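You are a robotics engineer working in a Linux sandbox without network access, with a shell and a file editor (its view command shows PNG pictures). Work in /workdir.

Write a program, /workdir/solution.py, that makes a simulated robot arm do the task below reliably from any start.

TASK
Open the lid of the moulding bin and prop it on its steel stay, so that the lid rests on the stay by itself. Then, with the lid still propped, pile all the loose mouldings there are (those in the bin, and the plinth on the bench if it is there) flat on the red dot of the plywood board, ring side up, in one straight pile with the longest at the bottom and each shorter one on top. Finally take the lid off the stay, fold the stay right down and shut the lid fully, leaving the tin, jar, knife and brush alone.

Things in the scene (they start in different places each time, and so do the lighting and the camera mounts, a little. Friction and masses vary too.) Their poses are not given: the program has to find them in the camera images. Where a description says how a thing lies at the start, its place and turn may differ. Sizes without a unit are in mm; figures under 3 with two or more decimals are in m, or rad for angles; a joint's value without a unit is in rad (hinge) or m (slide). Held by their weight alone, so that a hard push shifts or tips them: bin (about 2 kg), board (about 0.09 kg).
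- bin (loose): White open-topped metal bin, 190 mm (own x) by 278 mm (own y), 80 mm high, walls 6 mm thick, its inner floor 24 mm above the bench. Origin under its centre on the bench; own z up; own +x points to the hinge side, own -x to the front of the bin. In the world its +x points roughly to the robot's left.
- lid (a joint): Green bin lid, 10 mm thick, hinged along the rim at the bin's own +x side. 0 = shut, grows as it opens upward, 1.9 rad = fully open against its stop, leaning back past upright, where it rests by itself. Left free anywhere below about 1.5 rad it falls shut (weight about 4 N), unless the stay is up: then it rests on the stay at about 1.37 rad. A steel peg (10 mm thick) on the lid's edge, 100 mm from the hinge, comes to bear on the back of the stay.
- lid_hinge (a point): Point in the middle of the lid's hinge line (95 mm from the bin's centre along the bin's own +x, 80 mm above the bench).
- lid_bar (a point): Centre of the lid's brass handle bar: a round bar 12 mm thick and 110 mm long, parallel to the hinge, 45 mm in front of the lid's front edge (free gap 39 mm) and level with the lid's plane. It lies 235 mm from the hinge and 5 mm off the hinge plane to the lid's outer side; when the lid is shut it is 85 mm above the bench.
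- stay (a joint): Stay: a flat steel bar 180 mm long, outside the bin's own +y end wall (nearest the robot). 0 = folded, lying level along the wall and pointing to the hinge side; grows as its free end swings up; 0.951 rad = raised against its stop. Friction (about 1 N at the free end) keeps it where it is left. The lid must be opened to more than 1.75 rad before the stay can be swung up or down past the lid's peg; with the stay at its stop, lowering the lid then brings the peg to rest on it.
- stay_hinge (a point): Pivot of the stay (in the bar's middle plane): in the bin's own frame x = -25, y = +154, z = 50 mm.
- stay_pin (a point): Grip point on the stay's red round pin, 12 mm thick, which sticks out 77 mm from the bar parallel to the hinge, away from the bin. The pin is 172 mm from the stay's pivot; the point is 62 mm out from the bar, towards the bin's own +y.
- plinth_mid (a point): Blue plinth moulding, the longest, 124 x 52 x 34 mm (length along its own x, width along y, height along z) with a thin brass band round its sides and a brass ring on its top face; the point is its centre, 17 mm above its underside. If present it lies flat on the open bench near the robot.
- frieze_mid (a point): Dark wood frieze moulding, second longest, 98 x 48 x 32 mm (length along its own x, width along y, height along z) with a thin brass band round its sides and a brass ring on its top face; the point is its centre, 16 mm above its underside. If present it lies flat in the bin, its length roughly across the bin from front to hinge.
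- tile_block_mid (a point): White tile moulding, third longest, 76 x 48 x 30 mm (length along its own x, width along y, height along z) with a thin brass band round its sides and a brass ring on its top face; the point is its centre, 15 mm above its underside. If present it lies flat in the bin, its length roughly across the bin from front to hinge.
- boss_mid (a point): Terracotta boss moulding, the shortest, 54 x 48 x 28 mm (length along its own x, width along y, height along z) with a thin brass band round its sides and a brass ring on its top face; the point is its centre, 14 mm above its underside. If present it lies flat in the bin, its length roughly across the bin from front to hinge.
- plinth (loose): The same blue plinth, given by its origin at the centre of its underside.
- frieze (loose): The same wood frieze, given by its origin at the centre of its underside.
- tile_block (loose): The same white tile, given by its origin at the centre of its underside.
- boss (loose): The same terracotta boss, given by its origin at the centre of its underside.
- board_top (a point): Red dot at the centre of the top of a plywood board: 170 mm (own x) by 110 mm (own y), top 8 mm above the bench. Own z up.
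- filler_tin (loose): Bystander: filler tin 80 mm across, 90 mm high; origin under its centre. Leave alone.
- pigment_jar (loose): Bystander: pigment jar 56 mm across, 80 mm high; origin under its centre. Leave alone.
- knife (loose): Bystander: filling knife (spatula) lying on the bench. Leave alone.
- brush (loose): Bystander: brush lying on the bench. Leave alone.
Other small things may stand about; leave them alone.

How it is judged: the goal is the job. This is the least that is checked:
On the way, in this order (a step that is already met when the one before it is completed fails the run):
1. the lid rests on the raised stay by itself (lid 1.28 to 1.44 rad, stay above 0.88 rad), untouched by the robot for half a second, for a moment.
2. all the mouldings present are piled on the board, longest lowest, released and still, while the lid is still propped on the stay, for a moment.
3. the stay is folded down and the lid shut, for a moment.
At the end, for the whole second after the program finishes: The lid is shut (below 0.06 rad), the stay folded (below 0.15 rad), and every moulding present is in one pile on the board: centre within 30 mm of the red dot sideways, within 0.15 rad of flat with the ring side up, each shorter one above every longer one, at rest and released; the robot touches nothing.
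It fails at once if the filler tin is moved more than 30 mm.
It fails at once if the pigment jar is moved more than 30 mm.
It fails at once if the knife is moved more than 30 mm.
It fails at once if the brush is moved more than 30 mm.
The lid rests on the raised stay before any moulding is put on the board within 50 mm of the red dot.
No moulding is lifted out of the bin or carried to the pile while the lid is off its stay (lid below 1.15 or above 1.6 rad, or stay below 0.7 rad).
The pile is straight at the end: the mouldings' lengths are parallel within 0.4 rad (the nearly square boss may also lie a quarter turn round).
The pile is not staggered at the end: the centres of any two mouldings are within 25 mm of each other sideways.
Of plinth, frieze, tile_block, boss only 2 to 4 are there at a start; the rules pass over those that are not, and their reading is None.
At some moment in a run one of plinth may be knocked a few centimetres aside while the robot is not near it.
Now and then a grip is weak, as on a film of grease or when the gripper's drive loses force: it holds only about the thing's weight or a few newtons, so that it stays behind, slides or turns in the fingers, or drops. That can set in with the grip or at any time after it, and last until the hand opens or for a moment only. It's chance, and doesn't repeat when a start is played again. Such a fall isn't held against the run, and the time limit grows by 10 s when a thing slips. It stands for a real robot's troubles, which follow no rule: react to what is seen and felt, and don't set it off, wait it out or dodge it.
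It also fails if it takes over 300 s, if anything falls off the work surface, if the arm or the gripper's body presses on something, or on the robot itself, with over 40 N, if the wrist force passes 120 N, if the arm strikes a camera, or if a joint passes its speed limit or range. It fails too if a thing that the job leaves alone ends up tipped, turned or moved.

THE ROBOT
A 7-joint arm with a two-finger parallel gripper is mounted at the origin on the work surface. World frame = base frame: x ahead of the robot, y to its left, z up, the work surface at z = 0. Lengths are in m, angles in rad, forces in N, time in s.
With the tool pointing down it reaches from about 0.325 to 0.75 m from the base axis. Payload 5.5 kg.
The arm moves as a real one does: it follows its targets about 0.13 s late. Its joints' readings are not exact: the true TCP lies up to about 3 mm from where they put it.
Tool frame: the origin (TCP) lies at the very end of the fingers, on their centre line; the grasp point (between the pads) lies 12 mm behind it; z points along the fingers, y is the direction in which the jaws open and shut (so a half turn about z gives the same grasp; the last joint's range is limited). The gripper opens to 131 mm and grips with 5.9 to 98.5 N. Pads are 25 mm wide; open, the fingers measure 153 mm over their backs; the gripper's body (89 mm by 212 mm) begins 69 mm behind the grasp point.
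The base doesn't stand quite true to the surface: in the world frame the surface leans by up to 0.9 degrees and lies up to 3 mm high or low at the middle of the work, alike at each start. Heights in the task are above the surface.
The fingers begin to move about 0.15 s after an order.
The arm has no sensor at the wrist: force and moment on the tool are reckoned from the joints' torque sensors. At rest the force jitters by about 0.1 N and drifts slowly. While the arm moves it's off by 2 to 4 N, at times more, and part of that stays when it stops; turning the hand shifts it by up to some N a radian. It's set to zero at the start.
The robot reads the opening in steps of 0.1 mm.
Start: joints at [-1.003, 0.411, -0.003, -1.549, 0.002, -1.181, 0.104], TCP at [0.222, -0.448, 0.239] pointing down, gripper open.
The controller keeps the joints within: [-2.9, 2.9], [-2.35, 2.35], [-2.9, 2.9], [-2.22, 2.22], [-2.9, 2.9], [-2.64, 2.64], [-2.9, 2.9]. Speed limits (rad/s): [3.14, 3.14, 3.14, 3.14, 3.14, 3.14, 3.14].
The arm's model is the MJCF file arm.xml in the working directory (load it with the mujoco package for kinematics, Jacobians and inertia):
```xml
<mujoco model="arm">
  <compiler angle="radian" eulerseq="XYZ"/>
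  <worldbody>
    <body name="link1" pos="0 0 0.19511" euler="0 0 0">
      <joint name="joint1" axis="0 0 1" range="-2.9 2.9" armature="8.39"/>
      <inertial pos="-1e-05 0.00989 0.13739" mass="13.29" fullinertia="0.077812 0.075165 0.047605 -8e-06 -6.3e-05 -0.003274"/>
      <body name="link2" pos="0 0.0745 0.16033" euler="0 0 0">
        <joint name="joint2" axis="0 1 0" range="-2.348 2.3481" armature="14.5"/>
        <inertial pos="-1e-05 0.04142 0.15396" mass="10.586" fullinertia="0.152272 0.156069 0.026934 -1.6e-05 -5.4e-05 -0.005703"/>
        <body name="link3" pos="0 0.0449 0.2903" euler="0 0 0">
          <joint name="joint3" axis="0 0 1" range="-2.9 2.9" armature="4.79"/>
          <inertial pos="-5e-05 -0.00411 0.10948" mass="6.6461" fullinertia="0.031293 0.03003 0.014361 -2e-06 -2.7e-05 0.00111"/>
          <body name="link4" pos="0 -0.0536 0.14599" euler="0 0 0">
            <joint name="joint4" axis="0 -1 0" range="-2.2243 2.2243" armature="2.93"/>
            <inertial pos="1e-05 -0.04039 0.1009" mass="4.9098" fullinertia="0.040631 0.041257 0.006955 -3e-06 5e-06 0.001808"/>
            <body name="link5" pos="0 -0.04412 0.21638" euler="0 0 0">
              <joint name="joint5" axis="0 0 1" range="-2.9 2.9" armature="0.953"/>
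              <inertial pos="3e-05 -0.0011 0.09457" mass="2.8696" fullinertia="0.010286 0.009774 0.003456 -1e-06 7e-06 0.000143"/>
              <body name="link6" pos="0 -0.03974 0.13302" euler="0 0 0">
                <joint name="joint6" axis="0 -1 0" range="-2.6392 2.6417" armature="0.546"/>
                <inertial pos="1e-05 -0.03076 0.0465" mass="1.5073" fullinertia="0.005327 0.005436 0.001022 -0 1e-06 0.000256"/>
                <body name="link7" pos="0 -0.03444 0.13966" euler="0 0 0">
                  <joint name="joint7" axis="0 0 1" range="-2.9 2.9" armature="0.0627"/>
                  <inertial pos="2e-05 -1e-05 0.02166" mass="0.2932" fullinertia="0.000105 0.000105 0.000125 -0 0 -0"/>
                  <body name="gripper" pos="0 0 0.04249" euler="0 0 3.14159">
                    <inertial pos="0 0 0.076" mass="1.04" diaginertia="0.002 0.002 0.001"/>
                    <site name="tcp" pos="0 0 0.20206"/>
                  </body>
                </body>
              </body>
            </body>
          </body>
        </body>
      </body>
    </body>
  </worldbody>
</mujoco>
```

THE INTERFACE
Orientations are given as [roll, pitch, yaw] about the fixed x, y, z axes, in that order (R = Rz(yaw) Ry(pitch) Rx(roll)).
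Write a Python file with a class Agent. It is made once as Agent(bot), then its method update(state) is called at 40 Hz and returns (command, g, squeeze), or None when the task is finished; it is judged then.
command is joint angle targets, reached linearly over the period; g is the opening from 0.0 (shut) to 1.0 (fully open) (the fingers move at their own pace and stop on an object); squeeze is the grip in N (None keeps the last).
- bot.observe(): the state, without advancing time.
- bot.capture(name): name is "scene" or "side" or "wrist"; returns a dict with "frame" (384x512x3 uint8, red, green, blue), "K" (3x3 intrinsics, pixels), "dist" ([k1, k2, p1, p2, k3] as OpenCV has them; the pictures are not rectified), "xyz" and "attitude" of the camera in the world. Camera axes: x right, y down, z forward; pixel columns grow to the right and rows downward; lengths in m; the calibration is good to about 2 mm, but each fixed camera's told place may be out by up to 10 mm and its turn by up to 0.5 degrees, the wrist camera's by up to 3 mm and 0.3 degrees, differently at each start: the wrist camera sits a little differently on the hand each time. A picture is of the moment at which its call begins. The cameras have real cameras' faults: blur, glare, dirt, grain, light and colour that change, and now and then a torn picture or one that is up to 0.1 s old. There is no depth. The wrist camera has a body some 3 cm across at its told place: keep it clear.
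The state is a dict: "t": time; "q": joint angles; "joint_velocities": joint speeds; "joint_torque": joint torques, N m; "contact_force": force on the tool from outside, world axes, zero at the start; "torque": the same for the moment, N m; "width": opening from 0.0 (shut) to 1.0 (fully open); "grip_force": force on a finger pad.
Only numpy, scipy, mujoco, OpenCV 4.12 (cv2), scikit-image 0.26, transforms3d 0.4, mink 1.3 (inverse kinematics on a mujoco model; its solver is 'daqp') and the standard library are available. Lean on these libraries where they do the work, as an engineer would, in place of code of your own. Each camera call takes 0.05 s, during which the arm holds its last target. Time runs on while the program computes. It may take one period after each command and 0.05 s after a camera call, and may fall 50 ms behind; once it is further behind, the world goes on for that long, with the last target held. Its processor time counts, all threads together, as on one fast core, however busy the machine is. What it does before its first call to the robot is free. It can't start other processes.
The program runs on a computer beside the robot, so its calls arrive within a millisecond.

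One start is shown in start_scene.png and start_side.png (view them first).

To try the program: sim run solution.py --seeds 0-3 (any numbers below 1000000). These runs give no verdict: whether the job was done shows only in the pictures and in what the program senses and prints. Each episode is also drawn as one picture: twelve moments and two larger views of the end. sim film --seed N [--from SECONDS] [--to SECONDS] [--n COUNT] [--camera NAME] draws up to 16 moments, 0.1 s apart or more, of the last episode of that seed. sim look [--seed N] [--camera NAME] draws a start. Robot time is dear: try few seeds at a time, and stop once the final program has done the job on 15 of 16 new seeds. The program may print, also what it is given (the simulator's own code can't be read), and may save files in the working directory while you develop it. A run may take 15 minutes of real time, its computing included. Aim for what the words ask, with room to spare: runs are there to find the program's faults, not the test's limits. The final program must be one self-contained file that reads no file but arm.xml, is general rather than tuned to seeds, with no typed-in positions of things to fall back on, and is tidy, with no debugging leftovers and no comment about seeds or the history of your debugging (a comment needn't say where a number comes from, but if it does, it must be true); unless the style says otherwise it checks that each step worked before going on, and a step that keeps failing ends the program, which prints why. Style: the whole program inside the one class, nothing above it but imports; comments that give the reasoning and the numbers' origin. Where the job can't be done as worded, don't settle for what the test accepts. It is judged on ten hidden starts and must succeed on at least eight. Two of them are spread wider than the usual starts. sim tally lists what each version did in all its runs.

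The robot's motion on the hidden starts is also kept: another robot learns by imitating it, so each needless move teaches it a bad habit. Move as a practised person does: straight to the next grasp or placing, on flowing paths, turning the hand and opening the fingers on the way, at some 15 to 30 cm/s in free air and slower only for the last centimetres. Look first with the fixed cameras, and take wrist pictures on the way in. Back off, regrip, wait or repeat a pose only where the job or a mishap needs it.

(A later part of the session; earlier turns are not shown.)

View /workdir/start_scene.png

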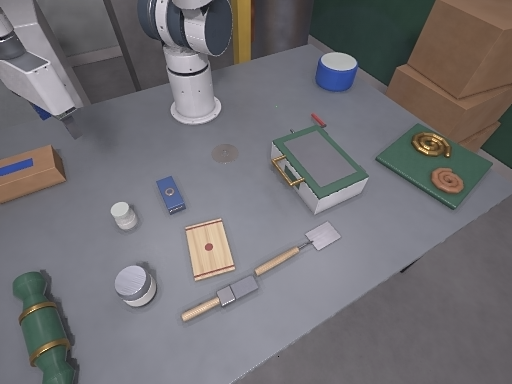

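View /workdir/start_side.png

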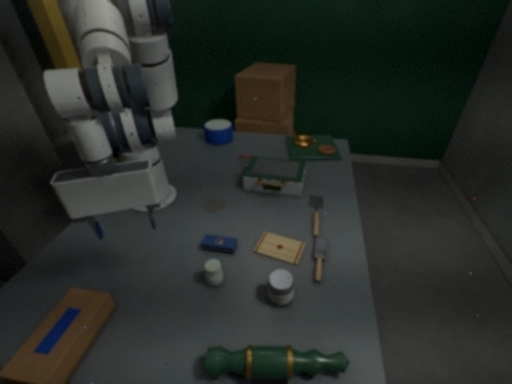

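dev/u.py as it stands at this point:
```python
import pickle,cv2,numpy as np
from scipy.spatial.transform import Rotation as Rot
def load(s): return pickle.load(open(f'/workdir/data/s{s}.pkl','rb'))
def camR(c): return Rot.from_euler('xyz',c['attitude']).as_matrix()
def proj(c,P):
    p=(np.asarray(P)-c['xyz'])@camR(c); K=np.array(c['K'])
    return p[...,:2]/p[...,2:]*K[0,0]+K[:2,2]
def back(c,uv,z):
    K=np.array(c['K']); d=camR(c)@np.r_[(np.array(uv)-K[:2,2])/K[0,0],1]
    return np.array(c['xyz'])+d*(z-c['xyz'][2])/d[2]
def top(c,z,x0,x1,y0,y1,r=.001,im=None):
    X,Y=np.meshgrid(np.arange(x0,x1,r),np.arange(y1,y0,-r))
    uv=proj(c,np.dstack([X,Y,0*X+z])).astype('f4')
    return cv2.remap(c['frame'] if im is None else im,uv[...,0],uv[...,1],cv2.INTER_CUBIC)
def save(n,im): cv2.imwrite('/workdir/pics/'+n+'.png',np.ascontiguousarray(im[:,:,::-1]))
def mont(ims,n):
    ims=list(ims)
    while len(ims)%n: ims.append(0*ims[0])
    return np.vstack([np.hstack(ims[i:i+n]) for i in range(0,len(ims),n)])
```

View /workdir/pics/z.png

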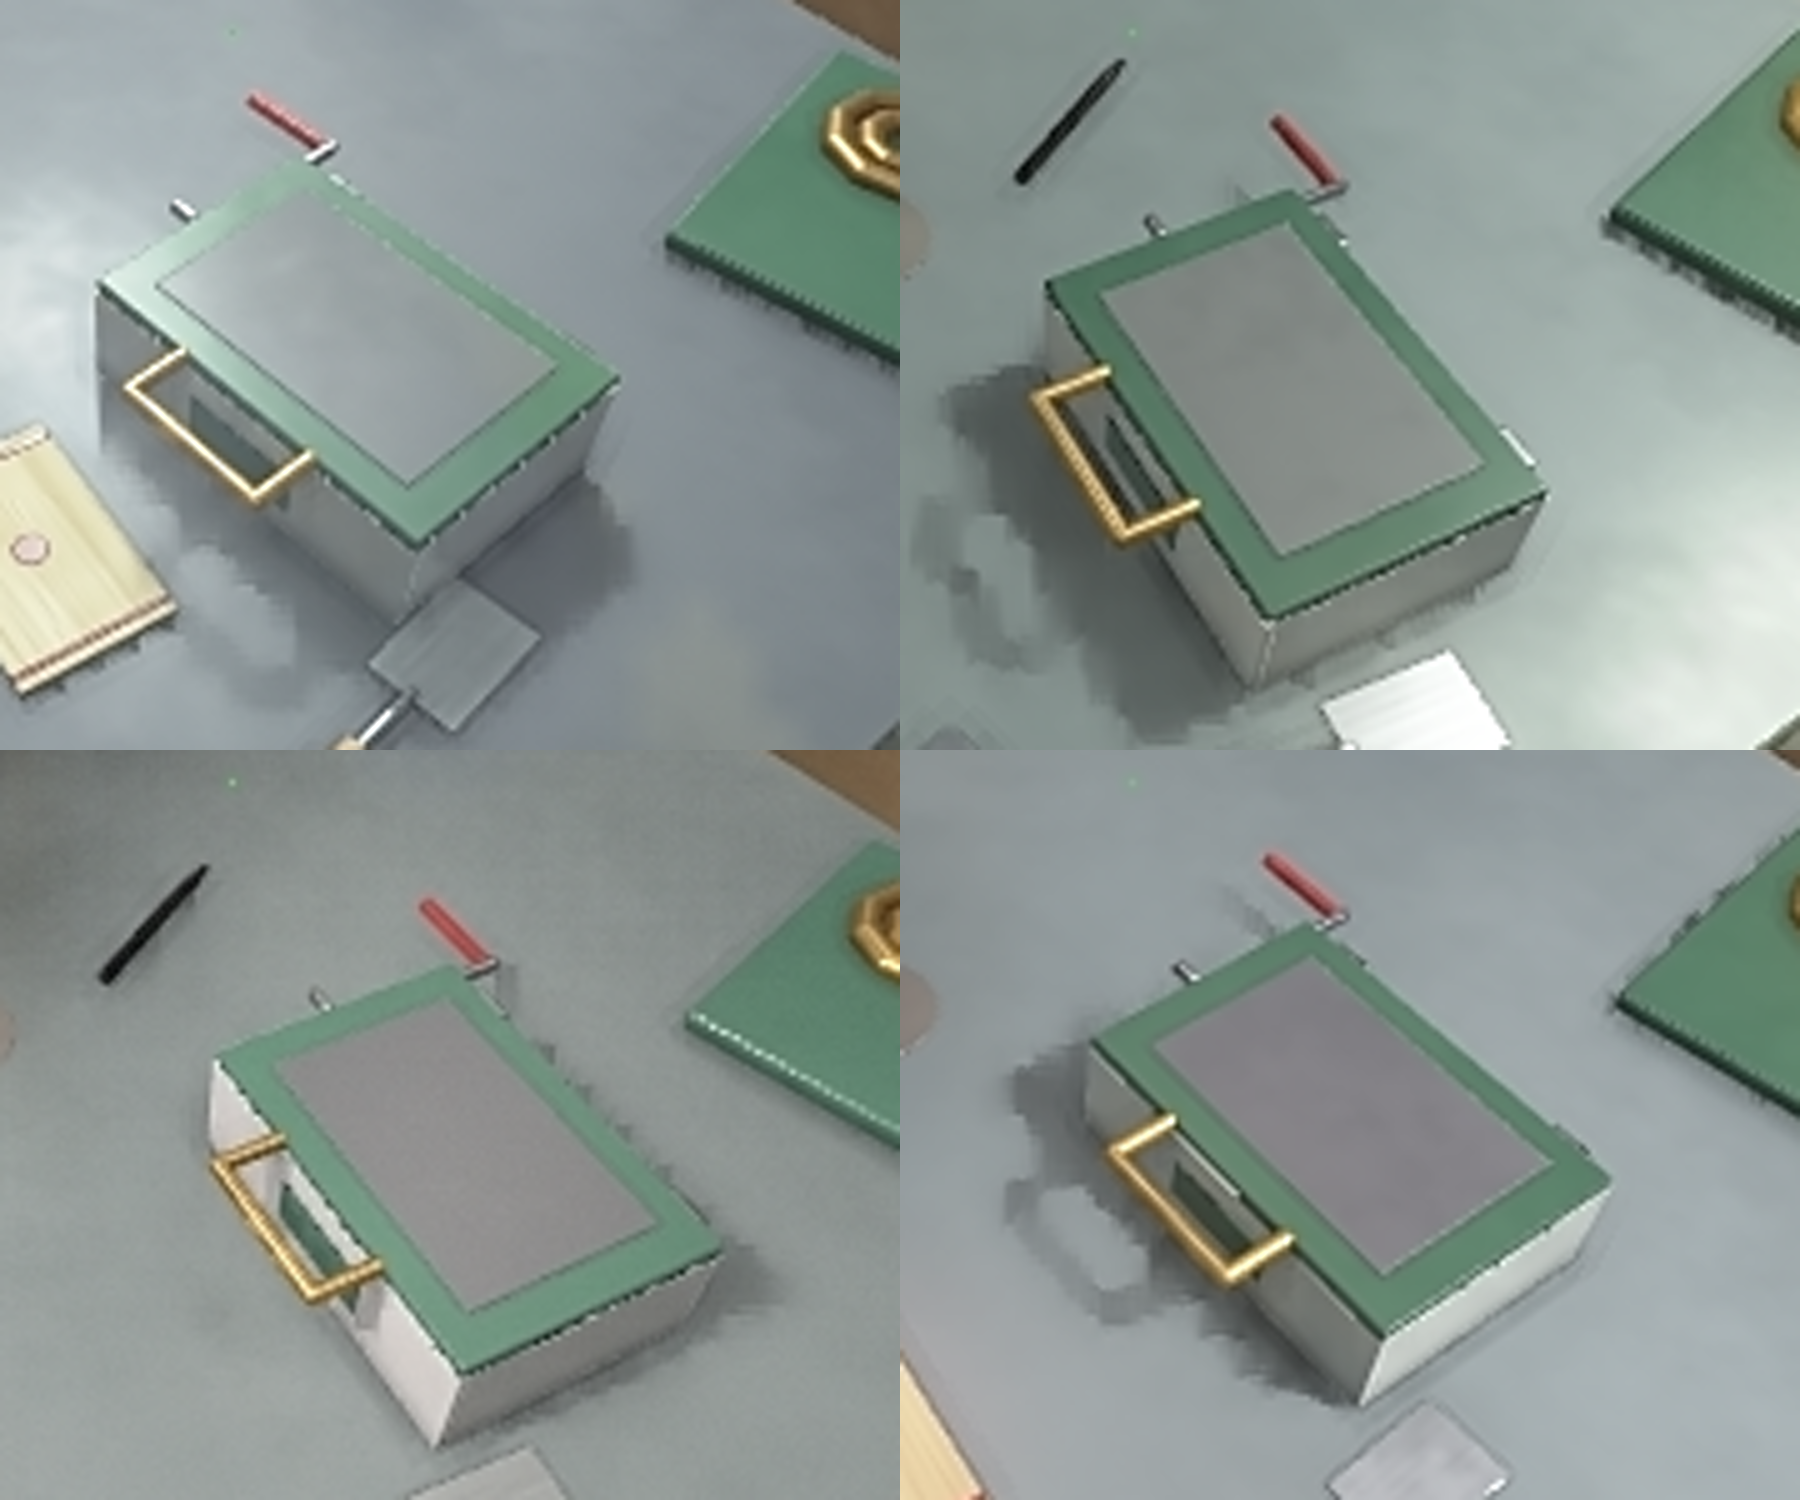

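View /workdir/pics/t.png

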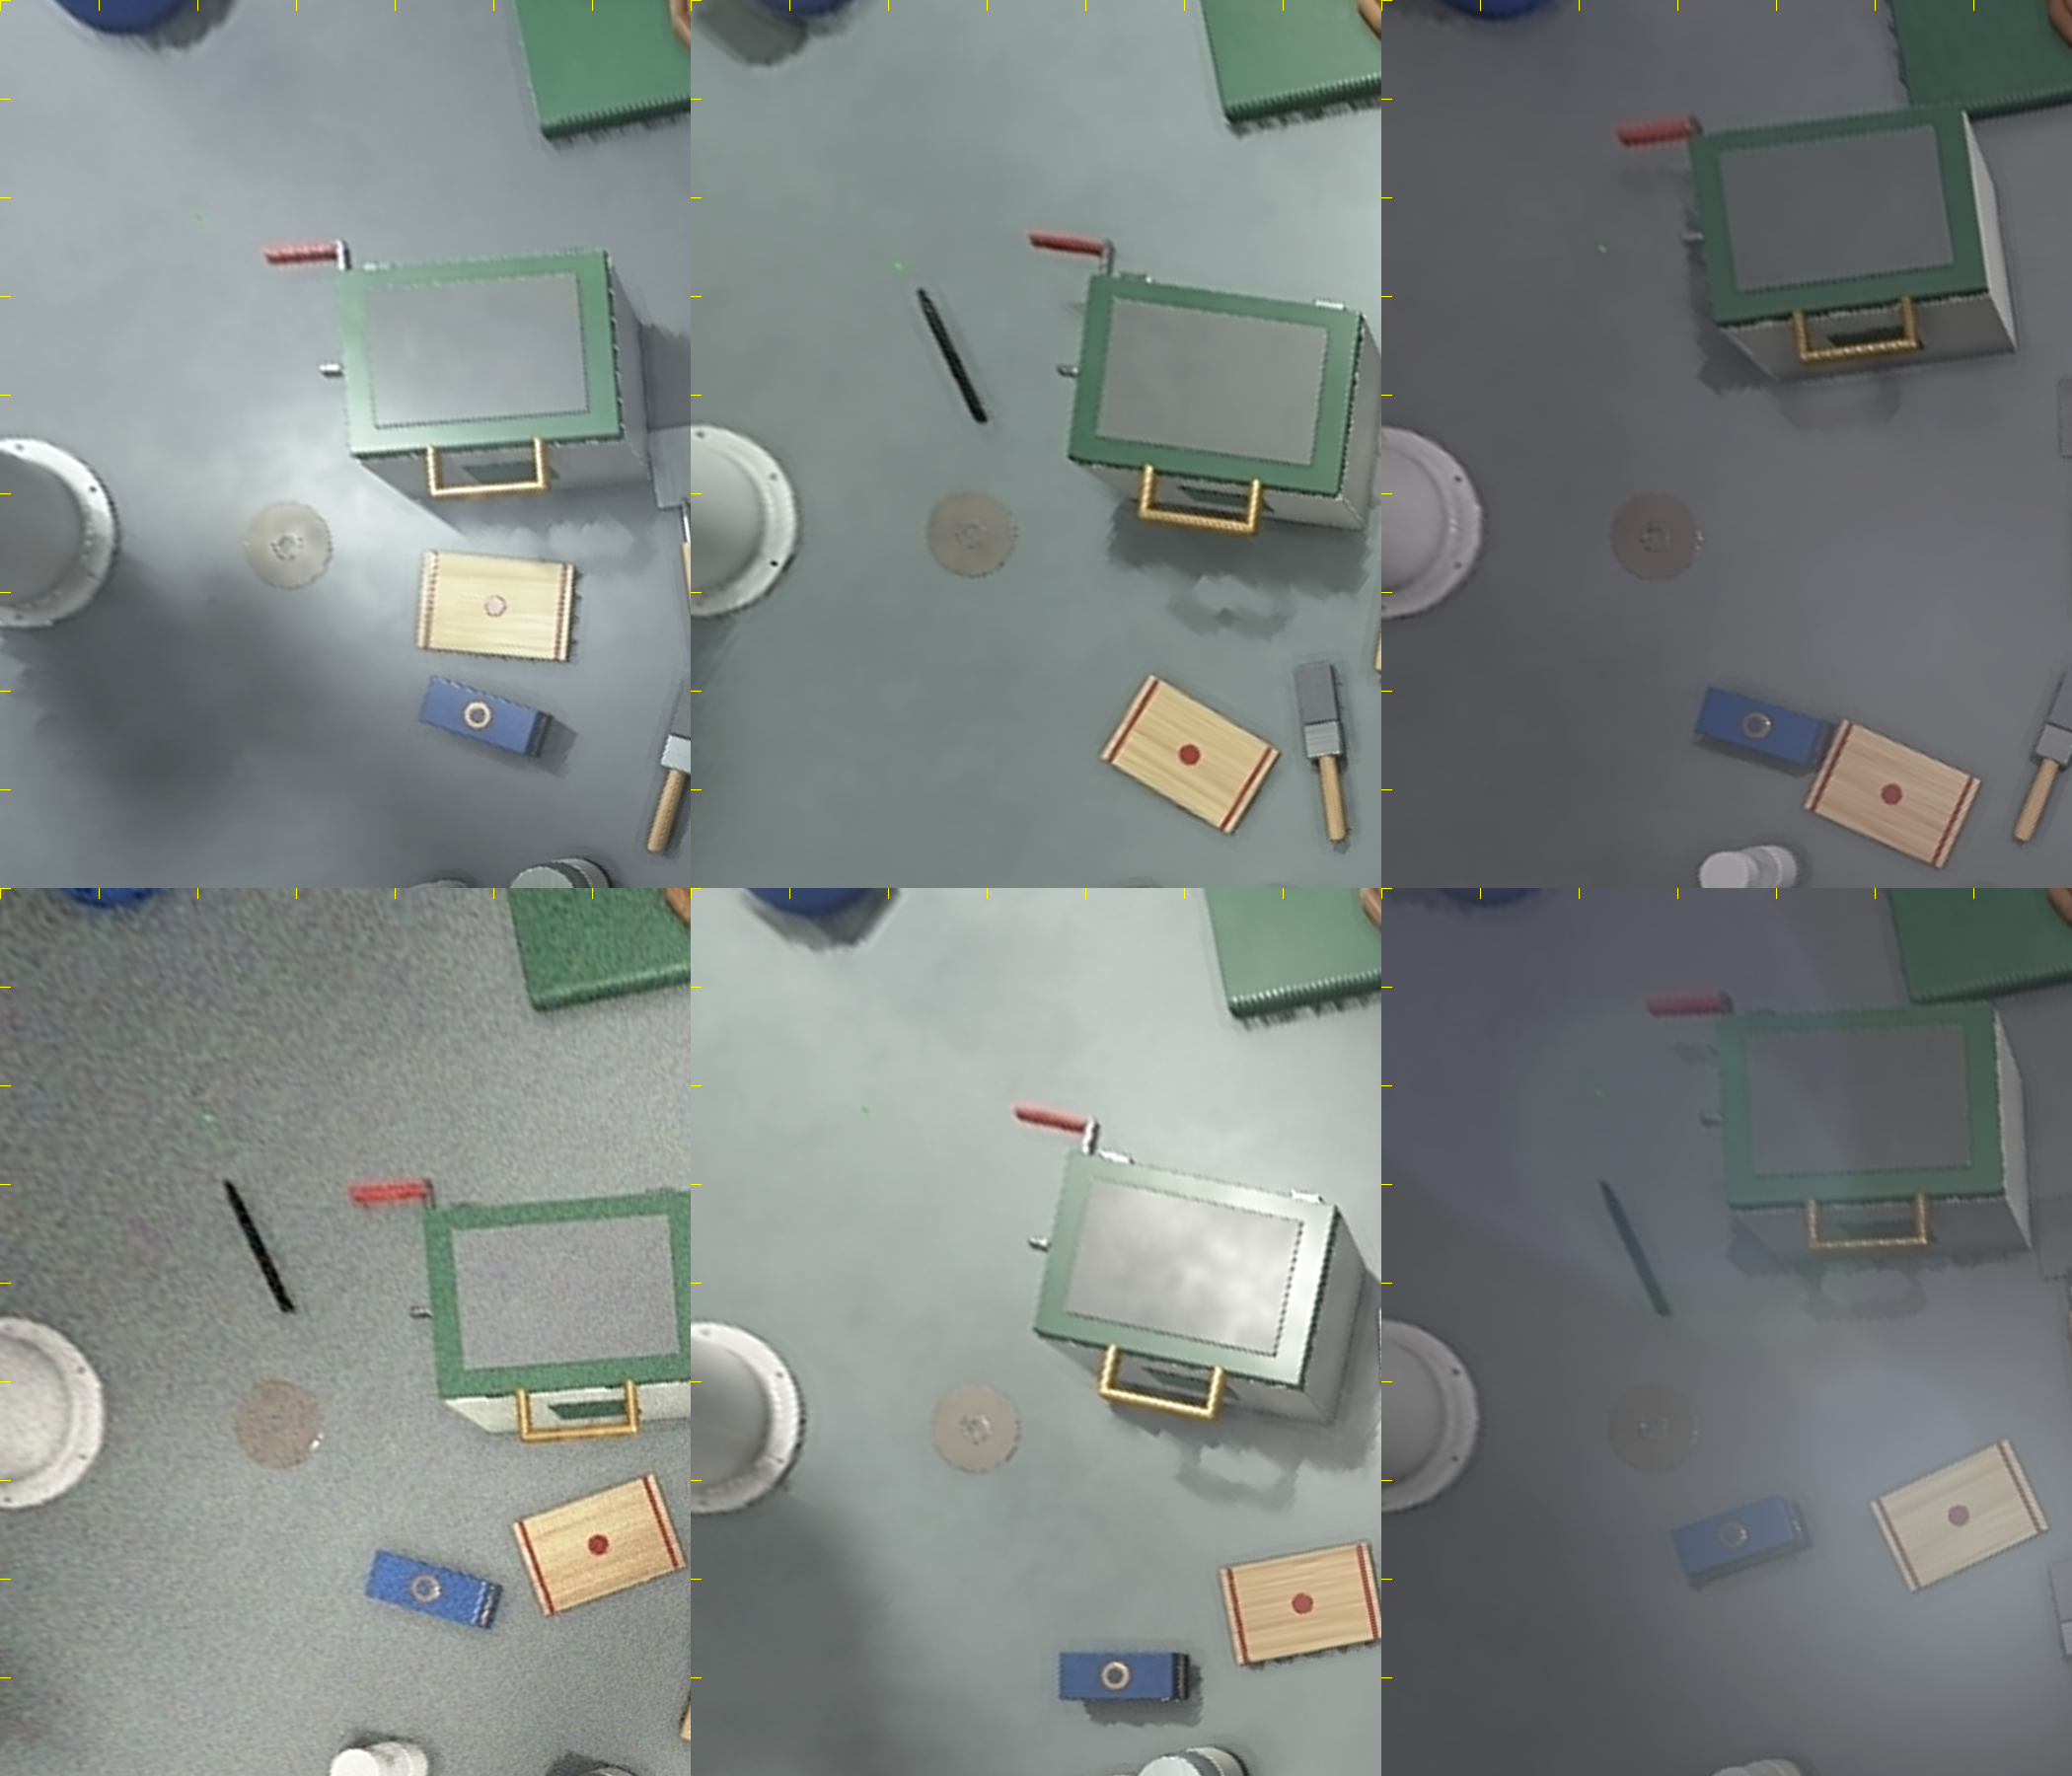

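```bash
cd /workdir/dev; cat > k.py <<'E'
from u import *
import mujoco,mink,time
m=mujoco.MjModel.from_xml_path('../arm.xml'); d=mujoco.MjData(m)
D=load(0); d.qpos[:]=D['st']['q']; mujoco.mj_forward(m,d)
p=d.site_xpos[0]; R=d.site_xmat[0].reshape(3,3); c=D['wrist'][0]
np.set_printoptions(precision=4,suppress=True)
print(p,R); print('cam in tool',R.T@(c['xyz']-p)); print(R.T@camR(c))
for y in [-.0655,.0655]:
  for x in [-.0125,.0125]: print(proj(c,p+R@[x,y,0]))
ims=[]
for s in range(12):
    c=load(s)['wrist'][0]; im=cv2.resize(c['frame'][170:300],None,fx=2,fy=2)
    im=np.clip(im*(110/im.mean()),0,255).astype('u1')
    for y in [-.0655,.0655]:
      for x in [-.0125,0,.0125]: u=proj(c,p+R@[x,y,0]); cv2.circle(im,(int(u[0]*2),int((u[1]-170)*2)),2,(255,0,0),-1)
    ims.append(im)
save('z',mont(ims,2))
E
python k.py
cat > c.py <<'E'
from u import *
import time
cv2.setNumThreads(1)
def paint(size,shapes,res):
    k=4; X,Y=np.meshgrid(*[(np.arange(int(round(s/res))*k)+.5)*res/k-round(s/res)*res/2 for s in size])
    T=np.zeros(X.shape+(3,),'f4')
    for (x0,x1,y0,y1),col in shapes: T[(X>x0)&(X<x1)&(Y>y0)&(Y<y1)]=col
    return cv2.resize(T,None,fx=1/k,fy=1/k,interpolation=cv2.INTER_AREA)
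def search(c,lab,T,res,z,ctr,half,yaws):
    best=(-1,)
    n=int(half/res); h,w=T.shape[:2]
    for a in yaws:
        ex=np.array([np.cos(a),np.sin(a),0])*res; ey=np.array([-np.sin(a),np.cos(a),0])*res
        o=np.r_[ctr,z]-ex*(n+(w-1)/2)-ey*(n+(h-1)/2)
        H=np.array(c['K'])@camR(c).T@np.c_[ex,ey,o-c['xyz']]
        im=cv2.warpPerspective(lab,H,(w+2*n,h+2*n),flags=cv2.INTER_LINEAR|cv2.WARP_INVERSE_MAP,borderMode=cv2.BORDER_REPLICATE)
        r=cv2.matchTemplate(im,T,cv2.TM_CCOEFF_NORMED); _,v,_,l=cv2.minMaxLoc(r)
        if v>best[0]: best=(v,*(np.r_[ctr,z]+ex*(l[0]-n)+ey*(l[1]-n))[:2],a)
    return best
G=(0,-20,8);Y=(0,8,40);RD=(0,45,25)
res=.005
Tb=paint((.32,.32),[((-.095,.095,-.139,.139),G),((-.07,.07,-.109,.109),0),((-.146,-.134,-.06,.06),Y),((-.14,-.095,-.06,-.05),Y),((-.14,-.095,.05,.06),Y)],res)
Td=paint((.2,.14),[((-.085,.085,-.055,.055),(10,5,28)),((-.01,.01,-.01,.01),(-5,40,20)),((.07,.076,-.055,.055),(-5,35,20)),((-.076,-.07,-.055,.055),(-5,35,20))],res)
Tp=paint((.16,.09),[((-.062,.062,-.026,.026),(-5,10,-35)),((-.012,.012,-.012,.012),(0,5,0))],res)
np.set_printoptions(precision=3,suppress=True)
for s in range(24):
    c=load(s)['scene'][0]; lab=cv2.cvtColor(cv2.GaussianBlur(c['frame'],(0,0),.8).astype('f4')/255,cv2.COLOR_RGB2Lab); lab[...,0]*=.25
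    t=time.time()
    b=search(c,lab,Tb,res,.09,(.58,.2),.25,np.pi/2+np.arange(-.6,.61,.06)); t1=time.time()-t
    d=search(c,lab,Td,res,.008,(.55,-.1),.3,np.arange(-1.57,1.57,.15))
    p=search(c,lab,Tp,res,.034,(.5,-.1),.3,np.arange(-1.57,1.57,.15))
    print(s,np.array(b)-[0,0,0,np.pi/2],np.array(d),np.array(p),round(t1,2),round(time.time()-t,2))
E
python c.py
```

View /workdir/pics/z.png

```text
[ 0.2228 -0.4475  0.2383] [[ 0.4444 -0.8959  0.0013]
 [-0.8959 -0.4444  0.0011]
 [-0.0004 -0.0016 -1.    ]]
cam in tool [ 0.0724 -0.014  -0.1817]
[[-0.0004 -0.9707 -0.2403]
 [ 1.     -0.0001 -0.0009]
 [ 0.0008 -0.2403  0.9707]]
[150.9033 250.8813]
[147.6694 203.4948]
[411.7172 250.8904]
[416.6993 203.4751]
0 [0.545 0.587 0.085 0.06 ] [ 0.864  0.65  -0.135  0.38 ] [ 0.489  0.643 -0.054  0.38 ] 0.08 0.2
1 [0.751 0.583 0.145 0.06 ] [ 0.807  0.551 -0.085 -0.07 ] [ 0.846  0.551 -0.216 -0.37 ] 0.07 0.19
2 [ 0.793  0.63   0.113 -0.12 ] [ 0.897  0.557 -0.259 -0.52 ] [ 0.421  0.255 -0.323 -1.27 ] 0.07 0.18
3 [ 0.81   0.635  0.175 -0.   ] [ 0.9    0.63  -0.311 -0.07 ] [ 0.891  0.488 -0.196  0.08 ] 0.07 0.18
4 [ 0.753  0.557  0.236 -0.06 ] [ 0.813  0.567 -0.252 -0.22 ] [ 0.792  0.43  -0.1   -0.07 ] 0.07 0.19
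5 [ 0.634  0.62   0.112 -0.06 ] [ 0.861  0.634 -0.18  -0.22 ] [ 0.418  0.35   0.119 -0.97 ] 0.07 0.19
6 [0.751 0.606 0.251 0.18 ] [ 0.856  0.675 -0.251 -0.22 ] [ 0.563  0.543 -0.131  0.23 ] 0.07 0.19
7 [0.698 0.565 0.284 0.12 ] [ 0.875  0.573 -0.302 -0.37 ] [ 0.897  0.44  -0.227 -0.37 ] 0.07 0.18
8 [0.78  0.594 0.136 0.06 ] [ 0.882  0.626 -0.102  0.38 ] [ 0.886  0.514 -0.217 -0.52 ] 0.07 0.18
9 [0.482 0.607 0.162 0.06 ] [ 0.852  0.652 -0.117  0.23 ] [ 0.891  0.499 -0.212 -0.37 ] 0.07 0.18
10 [0.665 0.603 0.263 0.12 ] [ 0.87   0.51  -0.331 -0.52 ] [ 0.734  0.43  -0.044  0.23 ] 0.07 0.18
11 [ 0.772  0.55   0.18  -0.   ] [ 0.88   0.641 -0.053  0.08 ] [ 0.882  0.411 -0.084 -0.07 ] 0.07 0.18
12 [ 0.793  0.64   0.206 -0.06 ] [ 0.88   0.626 -0.231 -0.07 ] [ 0.819  0.533 -0.087  0.23 ] 0.07 0.19
13 [0.681 0.581 0.276 0.12 ] [ 0.853  0.595 -0.141  0.23 ] [ 0.895  0.434 -0.115 -0.07 ] 0.07 0.18
14 [0.813 0.677 0.091 0.06 ] [ 0.874  0.672 -0.148  0.38 ] [ 0.92   0.493 -0.201 -0.22 ] 0.07 0.2
15 [ 0.821  0.565  0.205 -0.   ] [ 0.876  0.516 -0.175  0.23 ] [ 0.859  0.428 -0.035  0.23 ] 0.07 0.18
16 [ 0.801  0.573  0.16  -0.06 ] [ 0.865  0.618 -0.368 -0.37 ] [ 0.474  0.632 -0.124  0.08 ] 0.06 0.17
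17 [ 0.501  0.6    0.115 -0.18 ] [ 0.874  0.684 -0.212  0.23 ] [ 0.868  0.491 -0.295 -0.07 ] 0.06 0.17
18 [0.82  0.579 0.225 0.06 ] [ 0.841  0.71  -0.157  0.08 ] [ 0.472  0.513 -0.179  0.23 ] 0.07 0.18
19 [ 0.835  0.637  0.173 -0.12 ] [ 0.869  0.603 -0.25  -0.22 ] [ 0.375  0.646 -0.343 -0.22 ] 0.07 0.18
20 [ 0.839  0.643  0.056 -0.24 ] [ 0.856  0.599 -0.222  0.23 ] [ 0.883  0.388 -0.18  -0.37 ] 0.07 0.18
21 [0.585 0.585 0.28  0.06 ] [ 0.844  0.652 -0.113  0.38 ] [ 0.879  0.414 -0.14   0.38 ] 0.07 0.18
22 [0.797 0.612 0.167 0.06 ] [ 0.879  0.604 -0.194 -0.07 ] [ 0.376  0.685 -0.281  0.08 ] 0.07 0.19
23 [0.815 0.563 0.207 0.18 ] [ 0.856  0.619 -0.228 -0.22 ] [ 0.884  0.487 -0.066  0.08 ] 0.07 0.18
```

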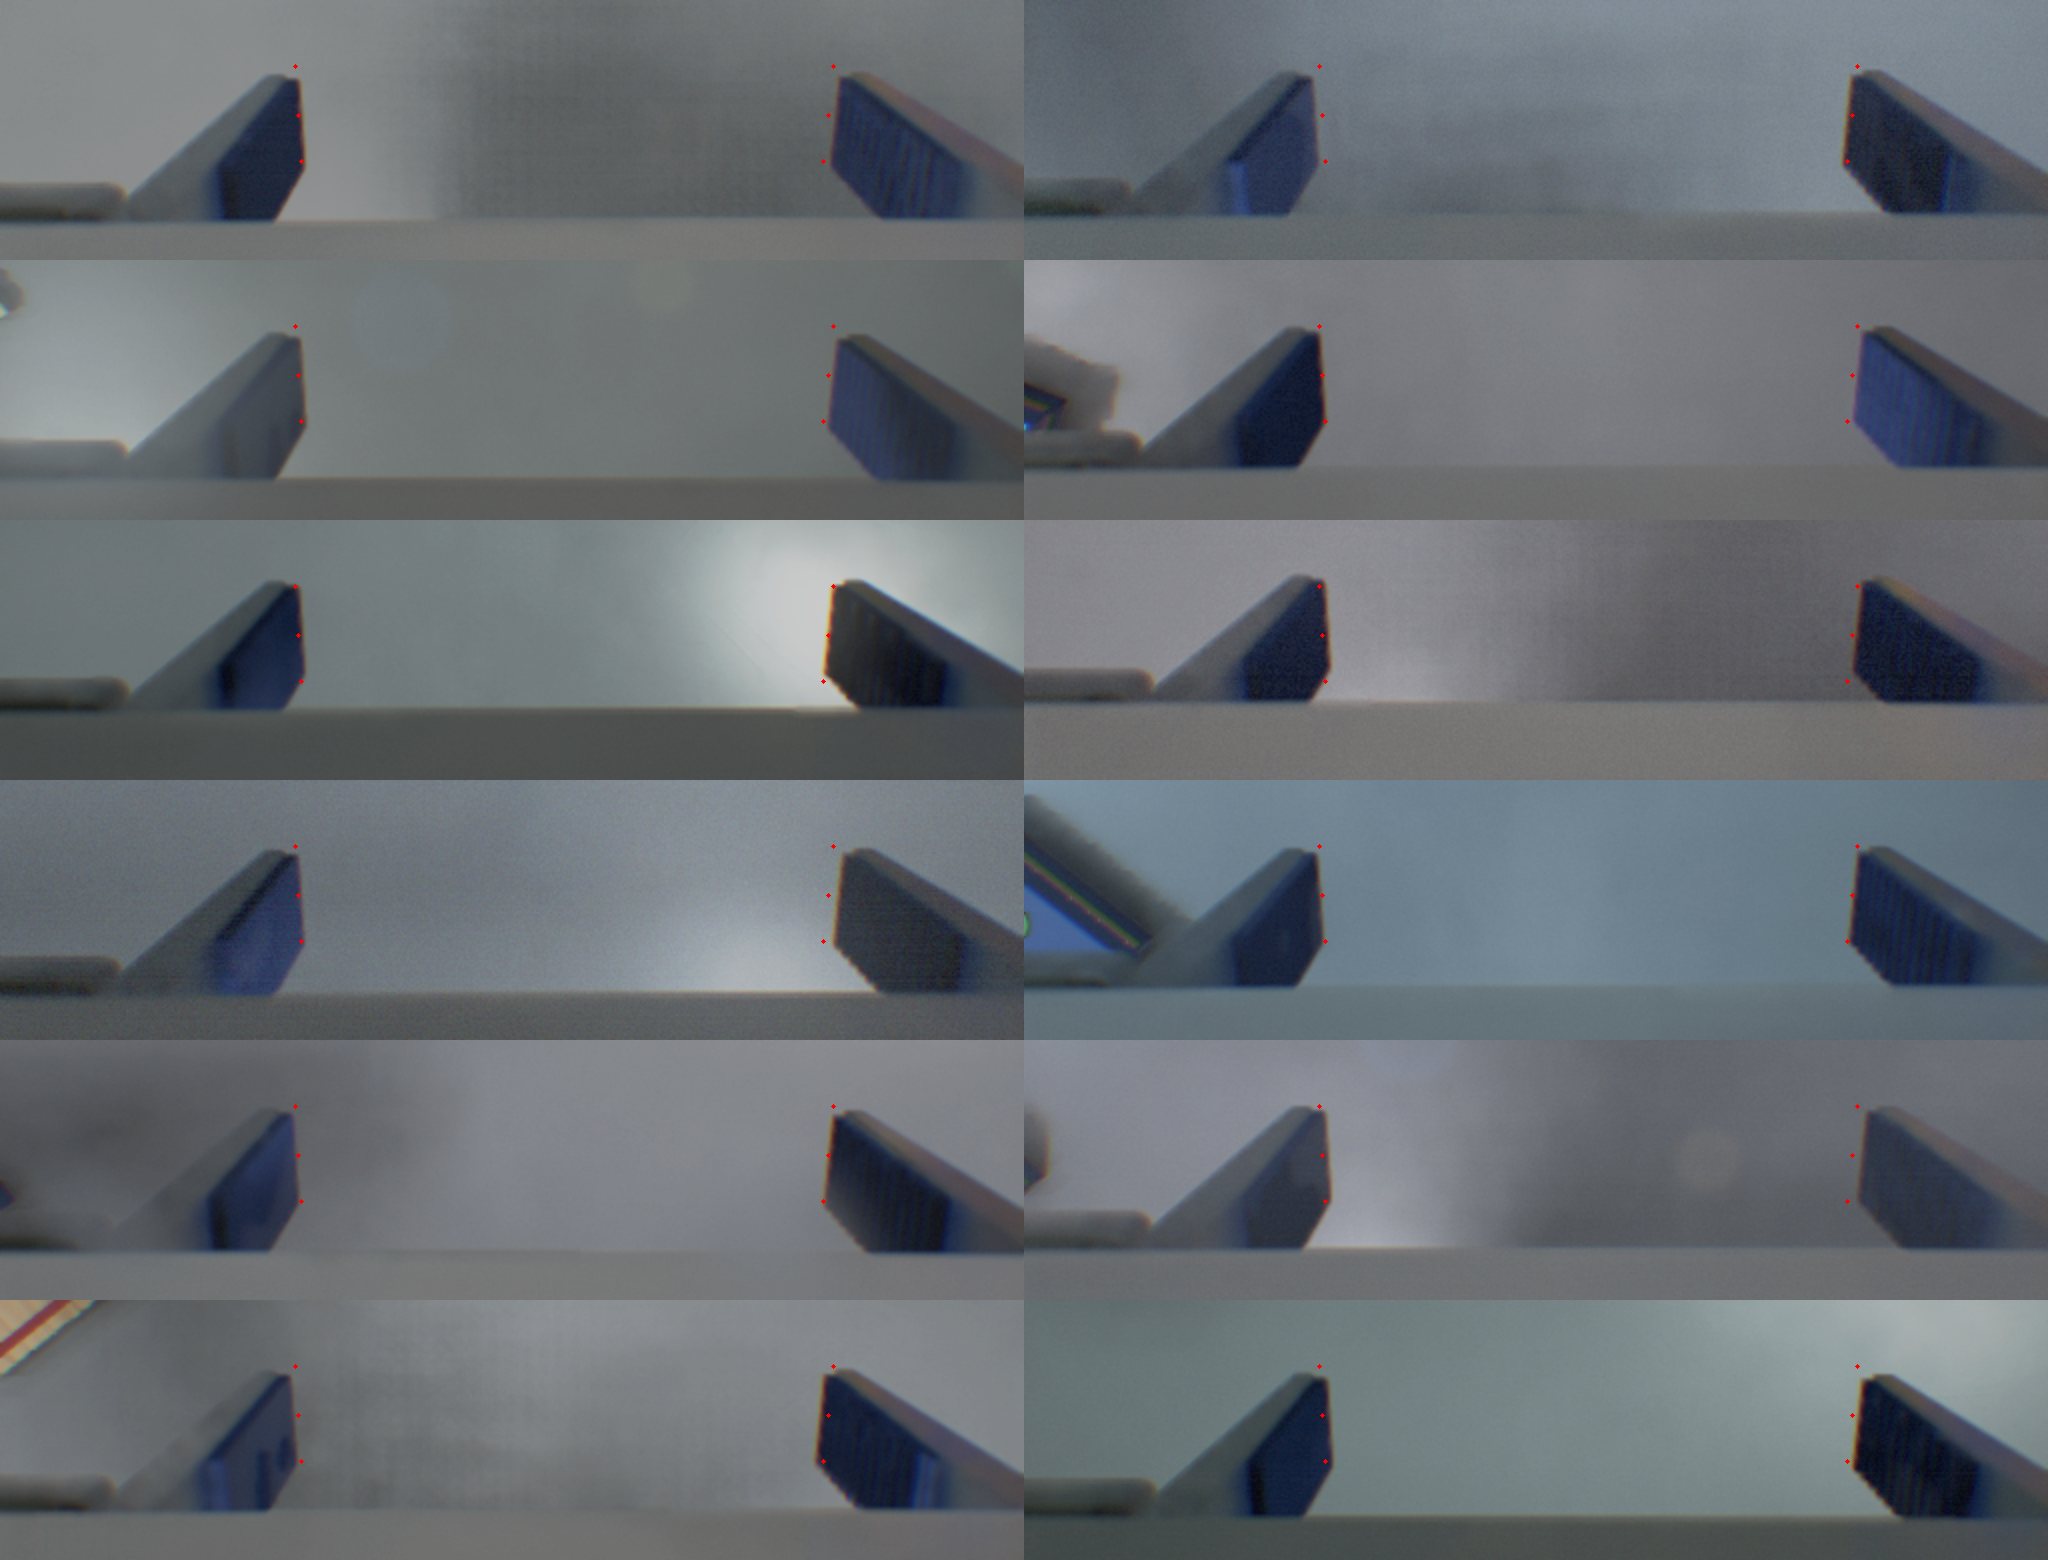

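```bash
cd /workdir/dev; cat > base.py <<'E'
import numpy as np, cv2, mujoco, mink, pickle, time
from collections import deque
from scipy.spatial.transform import Rotation
class Base:
    def __init__(s,bot):
        cv2.setNumThreads(1)
        s.bot=bot
        s.model=mujoco.MjModel.from_xml_path('arm.xml')
        s.conf=mink.Configuration(s.model); s.data=mujoco.MjData(s.model)
        s.task=mink.FrameTask('tcp','site',1.,.3)
        s.post=mink.PostureTask(s.model,[0,0,.01,0,0,0,0]); s.post.set_target(np.zeros(7))
        s.lim=[mink.ConfigurationLimit(s.model)]
        s.w=np.hanning(18)[1:-1]; s.w/=s.w.sum()
        s.script=None; s.g=1.; s.sq=25; s.log=[]; s.pics=[]
    def rot(s,p): return Rotation.from_euler('ZXY',[p[3],p[5],p[4]]).as_matrix()*[1,-1,-1]
    def hand(s):
        s.data.qpos[:]=s.st['q']; mujoco.mj_kinematics(s.model,s.data)
        R=s.data.site_xmat[0].reshape(3,3); a=Rotation.from_matrix(R*[1,-1,-1]).as_euler('ZXY')
        return np.r_[s.data.site_xpos[0]-.012*R[:,2],a[0],a[2],a[1]]
    def update(s,st):
        s.st=st
        if s.script is None:
            s.conf.update(st['q']); s.aim=s.hand(); s.trail=deque([s.aim]*16,16); s.script=s.job()
        try: next(s.script)
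        except StopIteration:
            pickle.dump((s.log,s.pics),open('/workdir/data/r_%s.pkl'%s.tag,'wb')); return None
        s.trail.append(s.aim); p=s.w@np.array(s.trail); R=s.rot(p)
        s.task.set_target(mink.SE3.from_rotation_and_translation(mink.SO3.from_matrix(R),p[:3]+.012*R[:,2]))
        for _ in range(2):
            s.conf.integrate_inplace(mink.solve_ik(s.conf,[s.task,s.post],.025,'daqp',damping=1e-5,limits=s.lim),.025)
        s.log.append(dict(st,cmd=p,hand=s.hand(),g=s.g))
        return s.conf.q.copy(),s.g,s.sq
    def move(s,p,v=.25):
        a=s.aim; p=np.array(p,float)
        n=int(np.ceil(max(np.linalg.norm((p-a)[:3])/v,np.linalg.norm((p-a)[3:])/1.3)/.025))
        for i in range(n): s.aim=a+(p-a)*(i+1)/n; yield
    def wait(s,t):
        for _ in range(int(t/.025)): yield
    def cap(s,n,note=''):
        c=s.bot.capture(n); s.pics.append(dict(c,name=n,t=s.st['t'],note=note)); return c
    def seed(s):
        import glob
        c=s.cap('scene')
        for f in glob.glob('/workdir/data/s*.pkl'):
            if np.allclose(pickle.load(open(f,'rb'))['scene'][0]['xyz'],c['xyz']): return int(f.split('/s')[-1][:-4])
E
cat base.py - > e1.py <<'E'
class Agent(Base):
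    def job(s):
        k=s.seed(); s.tag='e1_%d'%k
        x,y,a={3:(.635,.175,0),15:(.565,.205,0)}[k]
        bar=np.array([x+.14*np.sin(a),y-.14*np.cos(a)])
        s.g=.3
        yield from s.move([*bar,.27,a,0,0]); s.cap('wrist','fast')
        yield from s.wait(.7); s.cap('wrist')
        yield from s.move([*bar,.19,a,0,0],.15); s.cap('wrist','moving')
        yield from s.wait(.7); s.cap('wrist'); s.cap('scene'); s.cap('side')
        s.g=0
        yield from s.move([x-.1,y+.05,.3,a,0,0]);yield from s.wait(.7); s.cap('wrist')
        for px,py in {3:[(.38,.33),(.38,-.05),(.66,-.11),(.4,-.38)],15:[(.34,.15),(.68,-.1),(.36,-.2)]}[k]:
            yield from s.move([px,py,.2,0,0,0])
            yield from s.move([px,py,.03,0,0,0]); yield from s.wait(.6)
            f0=s.st['contact_force'][2]
            for i in range(120):
                s.aim=s.aim-[0,0,.00025,0,0,0]; yield
                if s.st['contact_force'][2]-f0>8: break
            print(px,py,s.hand()[2]-.012,s.st['contact_force'],f0)
            yield from s.move([px,py,.2,0,0,0])
E
cd ..; sim run dev/e1.py --seeds 3,15
```

```text
seed 3: ran (28.72 s)
  peaks (forces smoothed over 0.04 s; joint_speed as a share of its limit): {'wrist_N': 40.6, 'joint_speed': 0.34}
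  printed:
    0.38 0.33 0.002672153364475951 [-5.88484222 -0.67941287 11.57067893] -2.533961253931835
    0.38 -0.05 0.0021807188747110396 [-1.95795301  1.83418031 19.94496444] -1.0476394392109092
    0.66 -0.11 0.0010665006340017796 [-4.1103152   0.72553658  6.93644477] -1.7304764069388892
    0.4 -0.38 0.0025369550650002747 [-1.10187248  2.5920246   9.56199115] -1.005258617186439
seed 15: ran (23.52 s)
  peaks (forces smoothed over 0.04 s; joint_speed as a share of its limit): {'wrist_N': 44.63, 'joint_speed': 0.33}
  printed:
    0.34 0.15 0.0024901569508393954 [-6.78692079  1.92930583 18.8022646 ] 2.0338720719039696
    0.68 -0.1 0.0009786251835470008 [-5.47818325  1.58370903 10.84934567] 0.1567230332635699
    0.36 -0.2 0.0023970621471351167 [-2.66132624  1.86925179 20.47035677] 1.9456685818847355
seed 3 drawn, picture: /workdir/pics/film_26_3.png
seed 15 drawn, picture: /workdir/pics/film_26_15.png
2 run
```

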